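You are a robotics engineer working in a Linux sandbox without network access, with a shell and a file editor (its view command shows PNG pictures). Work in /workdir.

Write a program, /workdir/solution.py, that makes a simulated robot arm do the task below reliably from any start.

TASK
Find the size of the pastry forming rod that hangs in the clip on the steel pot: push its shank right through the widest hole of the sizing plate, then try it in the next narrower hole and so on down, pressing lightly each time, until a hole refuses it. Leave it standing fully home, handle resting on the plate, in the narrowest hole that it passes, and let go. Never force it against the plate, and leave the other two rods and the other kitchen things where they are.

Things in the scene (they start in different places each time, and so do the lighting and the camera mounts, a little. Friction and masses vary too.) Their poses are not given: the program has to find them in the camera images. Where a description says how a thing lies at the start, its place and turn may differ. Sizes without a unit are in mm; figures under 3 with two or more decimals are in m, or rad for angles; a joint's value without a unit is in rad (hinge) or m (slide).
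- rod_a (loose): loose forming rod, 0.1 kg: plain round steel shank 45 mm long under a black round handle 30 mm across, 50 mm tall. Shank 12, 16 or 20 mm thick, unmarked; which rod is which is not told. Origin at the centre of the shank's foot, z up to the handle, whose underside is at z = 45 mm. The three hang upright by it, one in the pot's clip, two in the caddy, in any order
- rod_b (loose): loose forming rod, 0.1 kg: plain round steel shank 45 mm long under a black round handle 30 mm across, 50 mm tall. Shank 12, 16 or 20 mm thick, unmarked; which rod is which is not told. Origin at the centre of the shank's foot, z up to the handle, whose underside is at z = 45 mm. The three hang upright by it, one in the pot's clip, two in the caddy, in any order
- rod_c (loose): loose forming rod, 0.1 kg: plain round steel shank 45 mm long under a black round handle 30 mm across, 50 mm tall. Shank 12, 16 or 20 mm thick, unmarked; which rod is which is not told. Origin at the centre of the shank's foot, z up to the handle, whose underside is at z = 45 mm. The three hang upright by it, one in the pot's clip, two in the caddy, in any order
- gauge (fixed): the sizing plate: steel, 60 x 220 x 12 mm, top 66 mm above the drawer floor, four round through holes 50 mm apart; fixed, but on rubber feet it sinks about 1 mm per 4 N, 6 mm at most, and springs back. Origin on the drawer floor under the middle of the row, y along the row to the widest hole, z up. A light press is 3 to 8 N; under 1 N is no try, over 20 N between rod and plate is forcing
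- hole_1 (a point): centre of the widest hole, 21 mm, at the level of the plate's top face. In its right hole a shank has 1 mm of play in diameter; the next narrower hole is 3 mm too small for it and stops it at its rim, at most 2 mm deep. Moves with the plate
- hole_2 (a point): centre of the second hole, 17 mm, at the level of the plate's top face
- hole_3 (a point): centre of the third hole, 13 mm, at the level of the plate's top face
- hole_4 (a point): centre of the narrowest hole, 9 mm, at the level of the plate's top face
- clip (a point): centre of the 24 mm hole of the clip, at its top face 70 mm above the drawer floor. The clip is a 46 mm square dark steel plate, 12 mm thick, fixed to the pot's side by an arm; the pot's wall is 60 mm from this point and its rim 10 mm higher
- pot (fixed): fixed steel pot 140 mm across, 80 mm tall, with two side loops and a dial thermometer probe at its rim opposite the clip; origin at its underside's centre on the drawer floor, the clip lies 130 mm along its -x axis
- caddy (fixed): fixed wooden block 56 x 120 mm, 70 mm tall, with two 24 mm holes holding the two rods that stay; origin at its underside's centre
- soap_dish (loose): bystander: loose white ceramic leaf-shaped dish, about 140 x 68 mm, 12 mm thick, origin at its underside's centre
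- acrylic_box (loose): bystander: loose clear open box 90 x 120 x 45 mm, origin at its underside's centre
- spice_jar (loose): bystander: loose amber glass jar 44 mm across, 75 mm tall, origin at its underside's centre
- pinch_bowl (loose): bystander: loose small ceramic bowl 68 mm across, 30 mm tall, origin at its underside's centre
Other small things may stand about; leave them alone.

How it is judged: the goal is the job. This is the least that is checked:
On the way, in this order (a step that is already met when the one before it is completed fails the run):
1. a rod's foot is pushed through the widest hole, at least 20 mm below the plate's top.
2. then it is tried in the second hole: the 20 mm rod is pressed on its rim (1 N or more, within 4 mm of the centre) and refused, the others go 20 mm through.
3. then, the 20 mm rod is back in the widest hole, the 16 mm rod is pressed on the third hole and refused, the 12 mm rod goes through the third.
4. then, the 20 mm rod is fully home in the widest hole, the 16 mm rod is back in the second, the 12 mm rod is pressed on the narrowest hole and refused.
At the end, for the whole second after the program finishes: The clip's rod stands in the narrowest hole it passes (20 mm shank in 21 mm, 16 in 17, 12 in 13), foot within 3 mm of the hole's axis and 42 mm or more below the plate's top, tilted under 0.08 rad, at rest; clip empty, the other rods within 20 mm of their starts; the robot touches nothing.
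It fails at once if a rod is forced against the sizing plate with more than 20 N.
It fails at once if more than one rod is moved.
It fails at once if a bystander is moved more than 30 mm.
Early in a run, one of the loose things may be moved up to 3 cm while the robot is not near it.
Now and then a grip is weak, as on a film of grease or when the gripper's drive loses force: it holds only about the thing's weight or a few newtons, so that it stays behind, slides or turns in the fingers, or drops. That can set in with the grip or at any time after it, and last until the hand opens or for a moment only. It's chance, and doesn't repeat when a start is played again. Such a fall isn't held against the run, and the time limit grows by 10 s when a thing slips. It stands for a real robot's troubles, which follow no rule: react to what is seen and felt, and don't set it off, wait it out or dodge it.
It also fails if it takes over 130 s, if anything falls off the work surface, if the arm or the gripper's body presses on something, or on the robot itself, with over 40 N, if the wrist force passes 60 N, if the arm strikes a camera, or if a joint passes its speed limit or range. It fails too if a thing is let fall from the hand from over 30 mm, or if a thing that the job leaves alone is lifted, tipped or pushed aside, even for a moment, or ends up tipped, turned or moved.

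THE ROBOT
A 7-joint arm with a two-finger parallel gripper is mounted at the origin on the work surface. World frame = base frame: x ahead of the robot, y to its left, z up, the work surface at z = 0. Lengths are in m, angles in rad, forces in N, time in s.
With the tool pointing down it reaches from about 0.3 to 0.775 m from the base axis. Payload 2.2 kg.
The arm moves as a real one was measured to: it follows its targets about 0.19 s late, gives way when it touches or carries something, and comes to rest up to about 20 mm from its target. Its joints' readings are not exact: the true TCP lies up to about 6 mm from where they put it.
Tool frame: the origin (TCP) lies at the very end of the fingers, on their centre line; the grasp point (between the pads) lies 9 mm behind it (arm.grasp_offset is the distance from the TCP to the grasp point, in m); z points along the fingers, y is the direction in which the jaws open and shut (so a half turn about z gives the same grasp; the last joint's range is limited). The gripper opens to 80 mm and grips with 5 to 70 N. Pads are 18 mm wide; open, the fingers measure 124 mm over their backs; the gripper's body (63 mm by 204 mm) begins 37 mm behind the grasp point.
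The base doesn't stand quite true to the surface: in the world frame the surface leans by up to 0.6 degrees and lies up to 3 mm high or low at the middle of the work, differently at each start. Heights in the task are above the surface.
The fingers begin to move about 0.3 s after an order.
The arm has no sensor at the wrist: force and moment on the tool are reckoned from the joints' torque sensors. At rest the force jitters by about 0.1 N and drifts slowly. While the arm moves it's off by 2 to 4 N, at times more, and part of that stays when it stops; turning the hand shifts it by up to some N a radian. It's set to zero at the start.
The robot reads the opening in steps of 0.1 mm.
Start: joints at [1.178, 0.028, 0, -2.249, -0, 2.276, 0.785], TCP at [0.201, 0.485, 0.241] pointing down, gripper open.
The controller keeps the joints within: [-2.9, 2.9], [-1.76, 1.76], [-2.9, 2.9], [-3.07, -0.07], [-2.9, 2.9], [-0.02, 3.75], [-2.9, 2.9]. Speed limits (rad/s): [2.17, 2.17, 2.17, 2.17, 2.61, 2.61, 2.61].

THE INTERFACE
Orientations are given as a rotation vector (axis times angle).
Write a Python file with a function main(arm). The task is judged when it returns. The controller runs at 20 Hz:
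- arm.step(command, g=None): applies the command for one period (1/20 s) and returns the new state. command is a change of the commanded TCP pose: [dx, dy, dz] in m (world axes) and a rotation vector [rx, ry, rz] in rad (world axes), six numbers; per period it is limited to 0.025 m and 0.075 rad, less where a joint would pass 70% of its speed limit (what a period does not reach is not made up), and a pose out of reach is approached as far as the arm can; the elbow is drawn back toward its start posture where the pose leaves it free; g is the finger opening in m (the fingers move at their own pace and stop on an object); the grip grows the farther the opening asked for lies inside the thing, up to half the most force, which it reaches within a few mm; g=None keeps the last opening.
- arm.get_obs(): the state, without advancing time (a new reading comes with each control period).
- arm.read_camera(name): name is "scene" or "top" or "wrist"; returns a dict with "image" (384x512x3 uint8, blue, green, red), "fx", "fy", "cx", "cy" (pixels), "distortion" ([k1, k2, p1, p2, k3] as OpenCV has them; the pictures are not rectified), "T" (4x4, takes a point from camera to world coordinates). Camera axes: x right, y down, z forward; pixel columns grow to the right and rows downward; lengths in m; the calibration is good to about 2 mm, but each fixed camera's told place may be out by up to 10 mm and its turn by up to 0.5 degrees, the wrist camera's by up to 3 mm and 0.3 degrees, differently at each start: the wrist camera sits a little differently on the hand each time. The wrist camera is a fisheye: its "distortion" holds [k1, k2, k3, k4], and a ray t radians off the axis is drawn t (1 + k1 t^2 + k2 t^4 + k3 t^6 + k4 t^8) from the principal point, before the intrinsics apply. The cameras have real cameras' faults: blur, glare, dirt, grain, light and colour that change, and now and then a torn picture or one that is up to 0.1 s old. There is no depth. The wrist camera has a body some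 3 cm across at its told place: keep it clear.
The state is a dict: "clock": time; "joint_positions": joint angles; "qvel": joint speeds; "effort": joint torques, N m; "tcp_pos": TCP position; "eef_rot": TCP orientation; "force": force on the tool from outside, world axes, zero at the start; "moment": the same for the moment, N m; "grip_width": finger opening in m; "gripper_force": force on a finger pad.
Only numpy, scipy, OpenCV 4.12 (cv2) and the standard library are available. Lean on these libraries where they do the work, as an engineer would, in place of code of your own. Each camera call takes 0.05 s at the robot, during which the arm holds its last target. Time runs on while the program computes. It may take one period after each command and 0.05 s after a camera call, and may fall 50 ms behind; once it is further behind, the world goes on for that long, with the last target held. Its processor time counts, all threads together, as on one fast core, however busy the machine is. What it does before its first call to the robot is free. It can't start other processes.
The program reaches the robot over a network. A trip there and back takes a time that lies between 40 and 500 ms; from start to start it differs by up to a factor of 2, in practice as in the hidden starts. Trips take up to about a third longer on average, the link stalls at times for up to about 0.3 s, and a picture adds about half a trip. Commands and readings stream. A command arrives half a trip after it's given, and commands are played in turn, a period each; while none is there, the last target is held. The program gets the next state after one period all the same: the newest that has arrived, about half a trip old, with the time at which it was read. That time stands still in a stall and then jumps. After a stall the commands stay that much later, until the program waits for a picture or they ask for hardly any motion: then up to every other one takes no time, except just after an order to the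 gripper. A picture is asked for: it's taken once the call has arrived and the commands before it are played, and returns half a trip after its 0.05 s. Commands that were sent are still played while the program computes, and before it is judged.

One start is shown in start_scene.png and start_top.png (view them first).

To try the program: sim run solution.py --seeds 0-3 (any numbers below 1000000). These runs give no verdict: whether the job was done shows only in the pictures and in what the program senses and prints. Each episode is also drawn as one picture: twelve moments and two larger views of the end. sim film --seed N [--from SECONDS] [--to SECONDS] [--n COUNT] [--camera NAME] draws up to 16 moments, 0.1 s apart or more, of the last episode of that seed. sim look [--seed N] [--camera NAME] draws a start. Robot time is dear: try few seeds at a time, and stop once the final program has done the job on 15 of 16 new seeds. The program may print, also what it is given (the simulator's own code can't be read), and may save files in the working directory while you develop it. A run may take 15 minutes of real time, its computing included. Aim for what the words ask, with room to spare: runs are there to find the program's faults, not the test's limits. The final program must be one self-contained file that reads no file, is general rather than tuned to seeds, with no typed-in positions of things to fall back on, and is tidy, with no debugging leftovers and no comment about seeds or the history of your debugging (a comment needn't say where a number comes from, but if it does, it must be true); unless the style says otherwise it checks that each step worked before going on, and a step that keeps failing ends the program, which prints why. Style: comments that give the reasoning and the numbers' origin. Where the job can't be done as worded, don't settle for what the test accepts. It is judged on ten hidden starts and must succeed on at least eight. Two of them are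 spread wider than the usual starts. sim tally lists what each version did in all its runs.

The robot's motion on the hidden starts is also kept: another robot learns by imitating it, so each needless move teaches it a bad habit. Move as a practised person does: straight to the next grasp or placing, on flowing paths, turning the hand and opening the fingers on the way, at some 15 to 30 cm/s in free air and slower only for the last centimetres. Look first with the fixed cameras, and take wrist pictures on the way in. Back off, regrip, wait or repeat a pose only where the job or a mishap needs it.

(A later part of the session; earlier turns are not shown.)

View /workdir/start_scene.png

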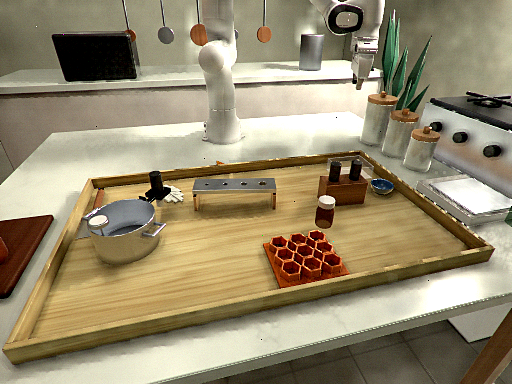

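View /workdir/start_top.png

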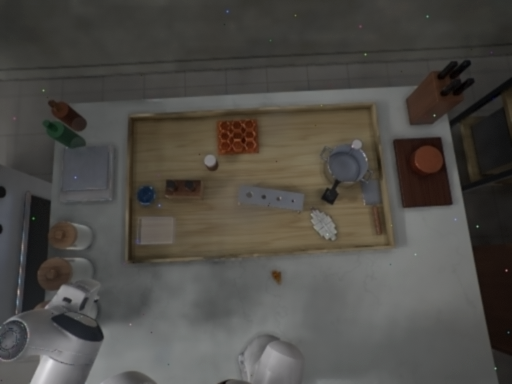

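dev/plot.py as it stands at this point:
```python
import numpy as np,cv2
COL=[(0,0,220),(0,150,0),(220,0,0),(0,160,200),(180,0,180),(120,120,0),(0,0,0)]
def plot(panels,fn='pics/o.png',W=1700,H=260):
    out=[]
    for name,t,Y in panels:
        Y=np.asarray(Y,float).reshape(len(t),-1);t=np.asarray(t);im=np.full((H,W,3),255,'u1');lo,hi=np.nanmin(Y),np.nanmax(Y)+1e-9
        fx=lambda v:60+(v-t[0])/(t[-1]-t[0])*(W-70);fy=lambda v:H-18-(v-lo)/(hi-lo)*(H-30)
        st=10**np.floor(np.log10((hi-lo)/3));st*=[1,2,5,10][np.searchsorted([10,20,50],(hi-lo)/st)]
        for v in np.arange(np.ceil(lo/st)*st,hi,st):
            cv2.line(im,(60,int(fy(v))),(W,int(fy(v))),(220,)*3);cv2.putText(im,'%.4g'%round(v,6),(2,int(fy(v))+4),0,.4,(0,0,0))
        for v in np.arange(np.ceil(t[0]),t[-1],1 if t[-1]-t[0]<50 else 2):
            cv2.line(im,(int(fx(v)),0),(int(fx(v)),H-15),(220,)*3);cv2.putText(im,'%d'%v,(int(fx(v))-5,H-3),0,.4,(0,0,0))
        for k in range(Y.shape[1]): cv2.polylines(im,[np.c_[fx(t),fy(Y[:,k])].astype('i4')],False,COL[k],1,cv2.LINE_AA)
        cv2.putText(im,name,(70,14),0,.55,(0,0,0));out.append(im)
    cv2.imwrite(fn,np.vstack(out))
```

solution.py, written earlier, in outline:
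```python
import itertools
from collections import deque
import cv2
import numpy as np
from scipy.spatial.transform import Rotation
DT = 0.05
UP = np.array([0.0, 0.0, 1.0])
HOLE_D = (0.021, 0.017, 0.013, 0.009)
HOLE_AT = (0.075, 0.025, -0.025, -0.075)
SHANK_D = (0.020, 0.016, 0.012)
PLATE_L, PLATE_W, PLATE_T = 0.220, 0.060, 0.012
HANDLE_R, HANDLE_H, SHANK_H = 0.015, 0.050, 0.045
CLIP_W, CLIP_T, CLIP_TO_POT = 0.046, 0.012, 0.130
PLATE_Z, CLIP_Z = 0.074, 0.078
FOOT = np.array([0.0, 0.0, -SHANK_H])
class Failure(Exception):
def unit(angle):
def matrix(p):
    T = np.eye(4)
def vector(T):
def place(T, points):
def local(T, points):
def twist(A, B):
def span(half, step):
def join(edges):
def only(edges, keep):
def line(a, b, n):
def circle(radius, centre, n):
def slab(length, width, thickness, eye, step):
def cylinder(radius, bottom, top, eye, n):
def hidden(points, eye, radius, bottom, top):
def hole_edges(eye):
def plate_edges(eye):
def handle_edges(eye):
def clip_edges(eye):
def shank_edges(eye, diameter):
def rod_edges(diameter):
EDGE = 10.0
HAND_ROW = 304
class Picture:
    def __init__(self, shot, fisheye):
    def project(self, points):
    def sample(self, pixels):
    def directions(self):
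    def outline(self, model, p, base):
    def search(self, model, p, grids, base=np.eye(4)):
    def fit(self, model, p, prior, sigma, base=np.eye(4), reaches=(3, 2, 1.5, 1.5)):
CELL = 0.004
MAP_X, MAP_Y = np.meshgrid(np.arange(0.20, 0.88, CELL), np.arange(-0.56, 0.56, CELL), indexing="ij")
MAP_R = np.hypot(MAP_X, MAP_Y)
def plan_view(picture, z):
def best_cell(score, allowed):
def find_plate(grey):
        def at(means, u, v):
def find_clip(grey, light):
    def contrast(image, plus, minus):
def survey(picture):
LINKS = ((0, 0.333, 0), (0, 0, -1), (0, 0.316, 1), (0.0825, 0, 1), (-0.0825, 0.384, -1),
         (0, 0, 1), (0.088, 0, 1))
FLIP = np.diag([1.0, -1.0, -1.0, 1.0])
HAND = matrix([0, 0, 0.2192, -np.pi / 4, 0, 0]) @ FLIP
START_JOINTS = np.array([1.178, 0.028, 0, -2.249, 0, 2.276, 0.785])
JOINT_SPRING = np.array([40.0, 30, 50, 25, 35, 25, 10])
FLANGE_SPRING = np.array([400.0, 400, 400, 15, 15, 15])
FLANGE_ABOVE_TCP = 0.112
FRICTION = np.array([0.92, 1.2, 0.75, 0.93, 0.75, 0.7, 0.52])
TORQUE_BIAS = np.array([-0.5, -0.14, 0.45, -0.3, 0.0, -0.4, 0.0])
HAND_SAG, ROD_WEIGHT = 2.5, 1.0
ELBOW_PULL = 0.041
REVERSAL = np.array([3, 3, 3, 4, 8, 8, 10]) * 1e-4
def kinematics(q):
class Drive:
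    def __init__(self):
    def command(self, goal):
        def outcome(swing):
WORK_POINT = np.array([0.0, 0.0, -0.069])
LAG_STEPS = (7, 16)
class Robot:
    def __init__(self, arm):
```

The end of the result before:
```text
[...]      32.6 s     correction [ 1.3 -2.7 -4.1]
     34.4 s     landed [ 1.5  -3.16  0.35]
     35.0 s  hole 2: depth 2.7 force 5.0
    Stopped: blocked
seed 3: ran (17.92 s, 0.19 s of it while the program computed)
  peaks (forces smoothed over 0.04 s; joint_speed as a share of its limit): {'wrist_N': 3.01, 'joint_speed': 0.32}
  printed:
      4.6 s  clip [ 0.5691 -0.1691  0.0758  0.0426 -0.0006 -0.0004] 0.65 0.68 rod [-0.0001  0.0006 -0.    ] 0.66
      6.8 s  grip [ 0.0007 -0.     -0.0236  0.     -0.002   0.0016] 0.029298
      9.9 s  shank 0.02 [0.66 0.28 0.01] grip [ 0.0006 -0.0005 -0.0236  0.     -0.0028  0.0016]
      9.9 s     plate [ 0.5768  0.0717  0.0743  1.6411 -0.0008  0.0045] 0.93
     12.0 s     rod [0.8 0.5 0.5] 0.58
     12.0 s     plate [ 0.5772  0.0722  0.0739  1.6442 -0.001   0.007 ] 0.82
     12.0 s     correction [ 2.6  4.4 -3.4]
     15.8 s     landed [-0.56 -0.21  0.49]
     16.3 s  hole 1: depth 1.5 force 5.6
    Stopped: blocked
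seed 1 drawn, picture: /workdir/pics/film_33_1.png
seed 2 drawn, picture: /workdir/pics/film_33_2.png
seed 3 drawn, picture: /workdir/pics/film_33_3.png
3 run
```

```bash
cd /workdir; cat > dev/tr.py <<'E'
import pickle,sys,numpy as np
sys.path.insert(0,'.')
import solution as S
from plot import plot
from scipy.spatial.transform import Rotation as Rot
log,pics=pickle.load(open(f'data/r{sys.argv[1]}.pkl','rb'));t0,t1=(float(a) for a in sys.argv[2:4])
for c in pics:
    if c['name']=='wrist':
        o=c['obs'];R=Rot.from_rotvec(o['eef_rot']).as_matrix();print(round(o['clock'],1),(1e3*(R.T@(c['T'][:3,3]-o['tcp_pos']))-[72.1,-.9,-92.2]).round(2),(1e3*(Rot.from_matrix(R.T@c['T'][:3,:3]).as_rotvec()-[-.2666,-.2654,1.5539])).round(1))
L=[l for l in log if t0<=l['clock']<=t1];A=lambda k:np.array([l[k] for l in L]);t=A('clock')
w=A('tcp_pos')+Rot.from_rotvec(A('eef_rot')).apply([0,0,.069]);x=A('x')[:,:3]+[0,0,-.069]
def lagd(v,d=.55):return np.array([np.interp(t-d,t+np.arange(len(t))*1e-7,v[:,k]) for k in range(3)]).T
e=(w-lagd(x))*1e3
plot([('xy err (meas-plan), trim',t,np.c_[e[:,:2].clip(-4,4),A('err')[:,:2]*1e3]),('meas xy - plan now',t,((w-x)[:,:2]*1e3).clip(-4,4)),('z plan, meas',t,np.c_[x[:,2],w[:,2]]*1e3),('F',t,A('force')),('qv1357',t,A('qvel')[:,::2].clip(-.04,.04)),('qv246',t,A('qvel')[:,1::2].clip(-.04,.04)),('grip',t,np.c_[A('grip_width')*1e3,A('gripper_force')])],H=250)
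E
python3 dev/tr.py 2 10 31
```

View /workdir/pics/o.png

```text
4.7 [-0.23  0.9   0.3 ] [-1.9  1.2 -0.8]
10.2 [-0.13  0.01  0.13] [-0.6 -0.4 -0.1]
12.2 [-0.47 -0.9   0.2 ] [-1.  -0.8 -1.6]
20.0 [-0.07 -0.    0.04] [-0.2 -0.2 -0. ]
26.7 [-0.1  -0.03  0.1 ] [-0.4 -0.3 -0.1]
32.6 [-0.11  0.01  0.11] [-0.5 -0.3 -0.1]
```

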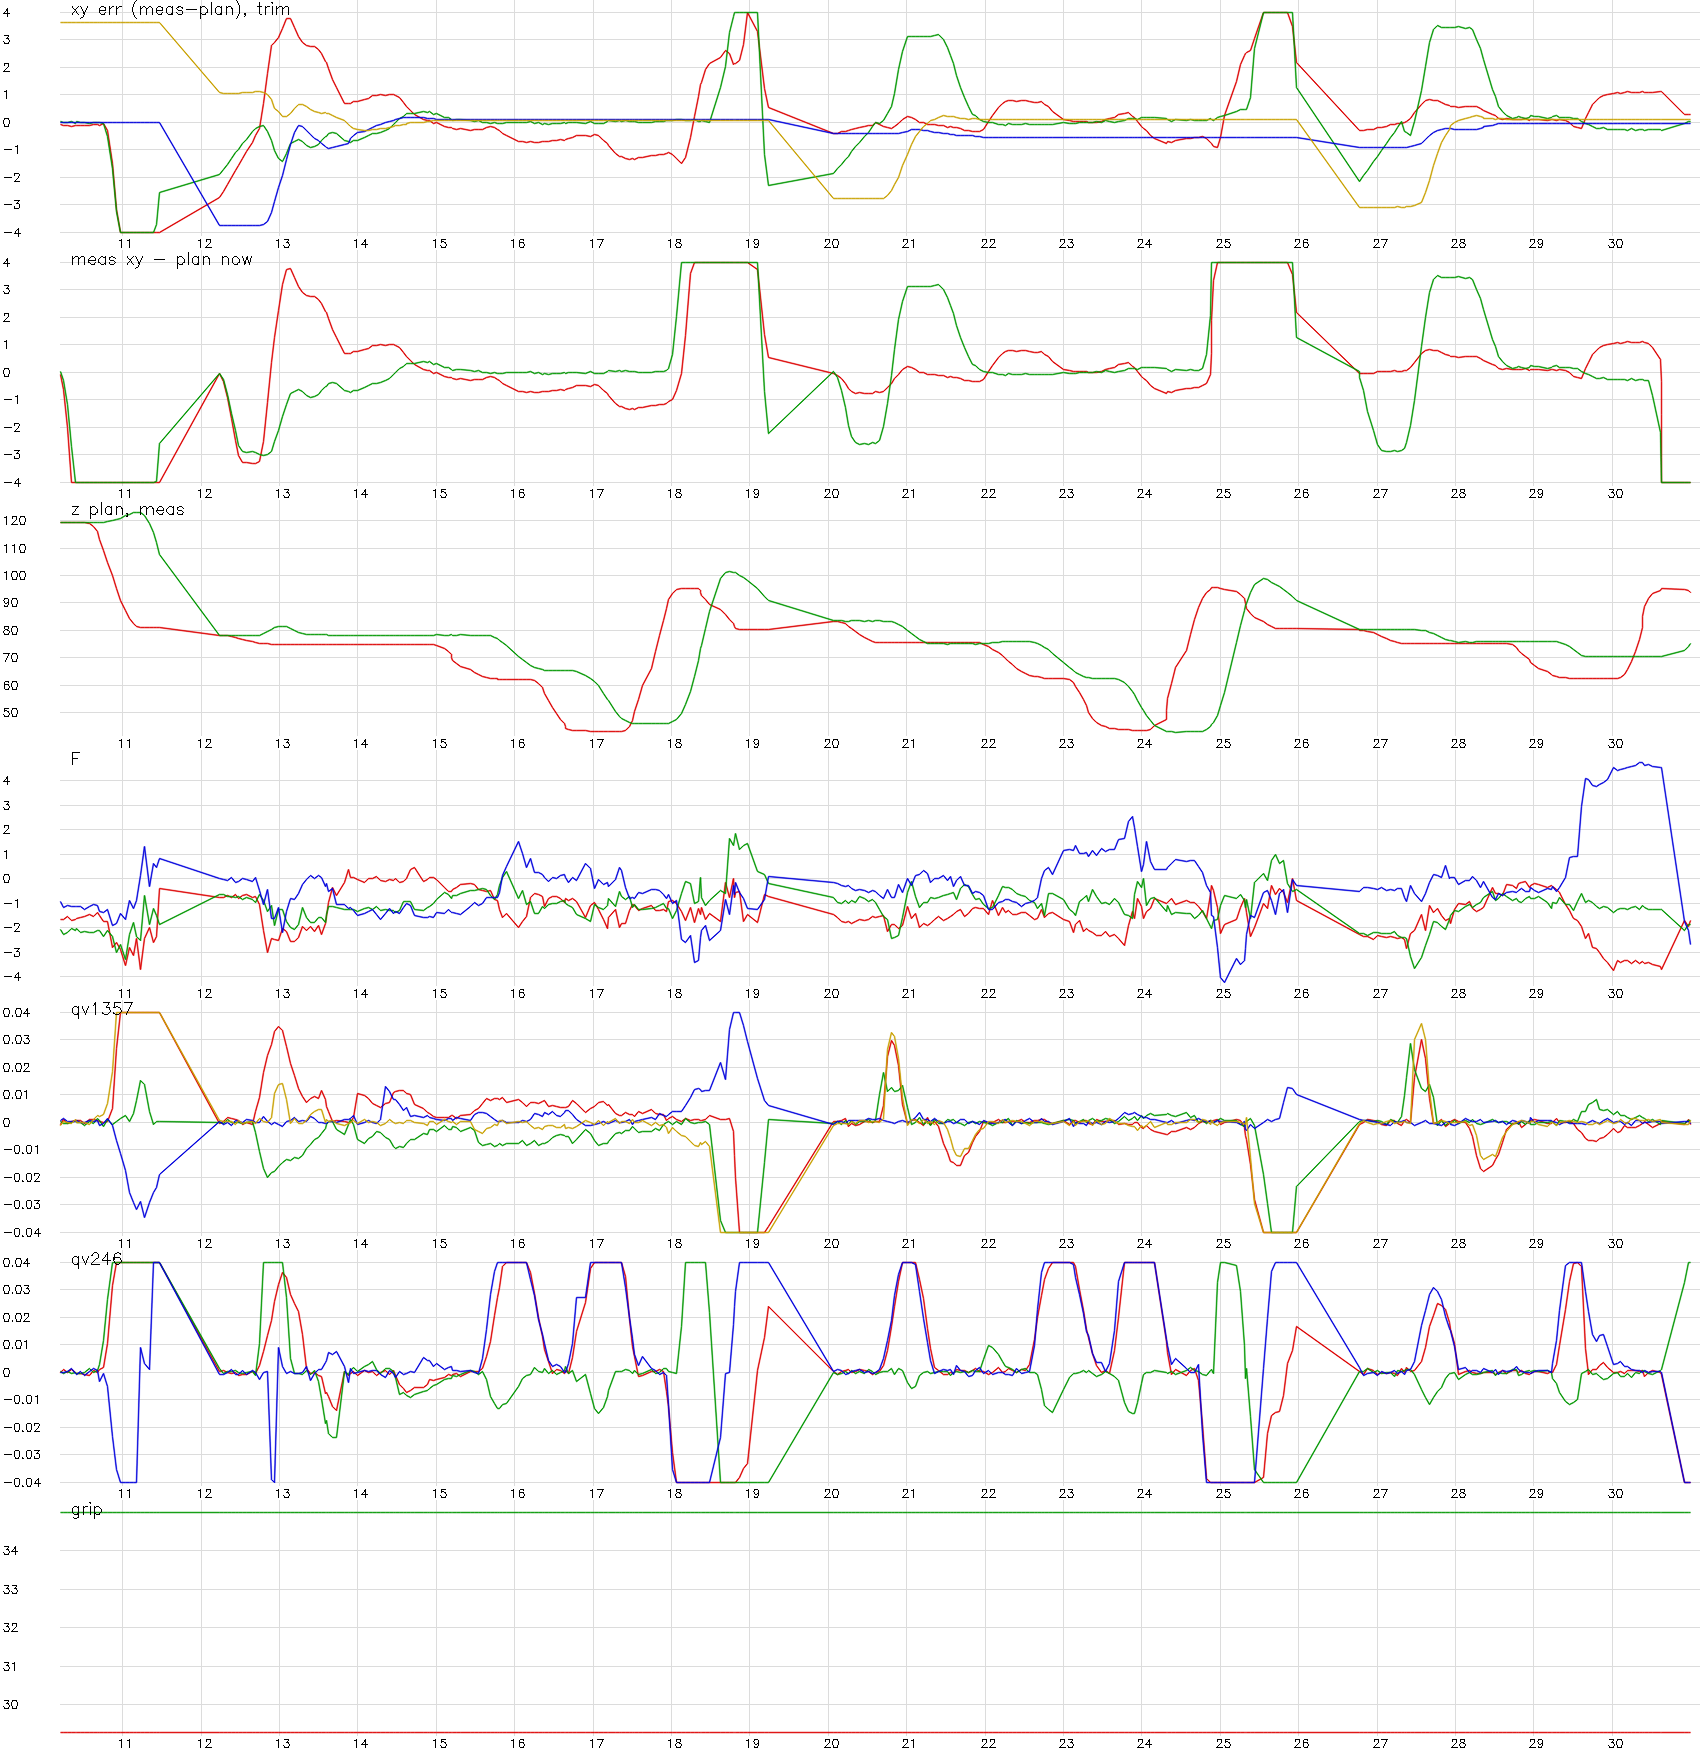

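```bash
cd /workdir; cat > dev/fit3.py <<'E'
import pickle,sys,numpy as np
sys.path.insert(0,'.')
import solution as S
from scipy.optimize import least_squares
np.set_printoptions(precision=4,suppress=True,linewidth=170)
for n in sys.argv[1:]:
    log,pics=pickle.load(open(f'data/r{n}.pkl','rb'));I=[p['i'] for p in pics if p['name']=='wrist']
    for a,b in zip([0]+I,I):
        if b-a<40: continue
        a=max(a,b-50);L=log[a:b];A=lambda k:np.array([l[k] for l in L]);t=A('clock');k=np.arange(len(t))*.05;tt=t-np.percentile(t-k,80)
        x=A('x')[:,:3]-A('err');p=A('tcp_pos');acc=np.gradient(np.gradient(x,.05,axis=0),.05,axis=0);m=tt>.8
        f=lambda v,lag:np.array([np.interp(tt-lag,k,v[:,j]) for j in range(3)]).T
        s=least_squares(lambda y:(f(x,y[0])-y[1:4]*f(acc,y[0])+y[4:7]-p)[m].ravel()*1e3,[.6,0,0,0,0,0,0],x_scale=[.1]+[.01]*6);print(n,b,s.x,s.fun.std().round(2),abs(acc).max(0).round(2))
E
python3 dev/fit3.py 1 2 3
cat > dev/ov.py <<'E'
import pickle,sys,numpy as np,cv2
sys.path.insert(0,'.')
import solution as S
def crop(c,box,z): x,y,w,h=box;return cv2.resize(c['image'][y:y+h,x:x+w],None,fx=z,fy=z,interpolation=cv2.INTER_CUBIC)
rows=[]
for n in sys.argv[1:]:
    log,pics=pickle.load(open(f'data/r{n}.pkl','rb'));W=[p for p in pics if p['name']=='wrist']
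    rows.append(np.hstack([crop(c,(205,150,100,110),6) for c in W[1:3]]+[crop(W[-1],(205,150,100,110),6)]))
cv2.imwrite('pics/o.png',np.vstack(rows))
E
python3 dev/ov.py 1 2 3; python3 dev/tr.py 1 10 30 ; python3 dev/ov.py 1 2 3
```

View /workdir/pics/o.png

```text
1 74 [ 0.613  -0.0298 -0.0146 -0.0003  0.0039 -0.0142  0.0014] 2.13 [0.3  0.65 0.25]
1 176 [ 0.5682 -0.003   0.0085  0.0096  0.0052  0.0052 -0.0019] 1.89 [0.23 0.68 0.45]
1 312 [ 0.5589 -0.0028  0.0032  0.0027  0.0008 -0.0004 -0.0002] 1.27 [0.17 0.44 0.43]
1 453 [ 0.5397 -0.006   0.0038  0.0017 -0.0005  0.0009  0.0005] 1.01 [0.17 0.44 0.43]
1 563 [ 0.5944  0.0064  0.0021 -0.0113  0.0007  0.0008  0.0023] 1.52 [0.17 0.44 0.34]
1 680 [ 0.5613 -0.1251  1.6826 -0.0019 -0.001   0.0004 -0.0005] 0.48 [0.   0.   0.22]
2 73 [ 0.6843 -0.0488 -0.0188 -0.0001  0.0044 -0.0139  0.0012] 2.28 [0.28 0.66 0.25]
2 165 [ 0.6241  0.0052  0.0046  0.0048  0.0026  0.0008 -0.001 ] 1.46 [0.02 0.71 0.45]
2 333 [ 0.5981  0.0012  0.0014  0.0029  0.0004 -0.0005  0.0001] 0.98 [0.15 0.44 0.43]
2 453 [0.64   0.0011 0.0018 0.0025 0.0002 0.0004 0.0006] 1.05 [0.15 0.44 0.43]
2 555 [ 0.8115 -0.0048 -0.0007 -0.0173  0.0006  0.0001  0.0054] 1.19 [0.15 0.44 0.34]
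3 70 [ 0.6479 -0.0503 -0.017   0.0001  0.0048 -0.0128  0.0012] 2.12 [0.35 0.62 0.25]
3 161 [ 0.5954  0.0031  0.0033  0.004   0.0026  0.0015 -0.0005] 1.52 [0.11 0.72 0.45]
4.7 [-1.39  1.03  0.94] [-2.4 -0.6 -1.4]
10.4 [ 0.08 -2.89  0.18] [-1.7  0.8 -5.6]
12.4 [-0.16  0.62  0.14] [-0.3 -1.4  1. ]
18.4 [-0.12  0.01  0.14] [-0.4 -0.5 -0. ]
26.1 [-0.11  0.08  0.1 ] [-0.3 -0.4  0.1]
32.2 [-0.1  -0.02  0.08] [-0.3 -0.4 -0.1]
38.5 [-0.05 -0.02  0.03] [ 0.1 -0.1 -0. ]
40.9 [0.18 0.03 0.5 ] [0.9 0.9 0.3]
```

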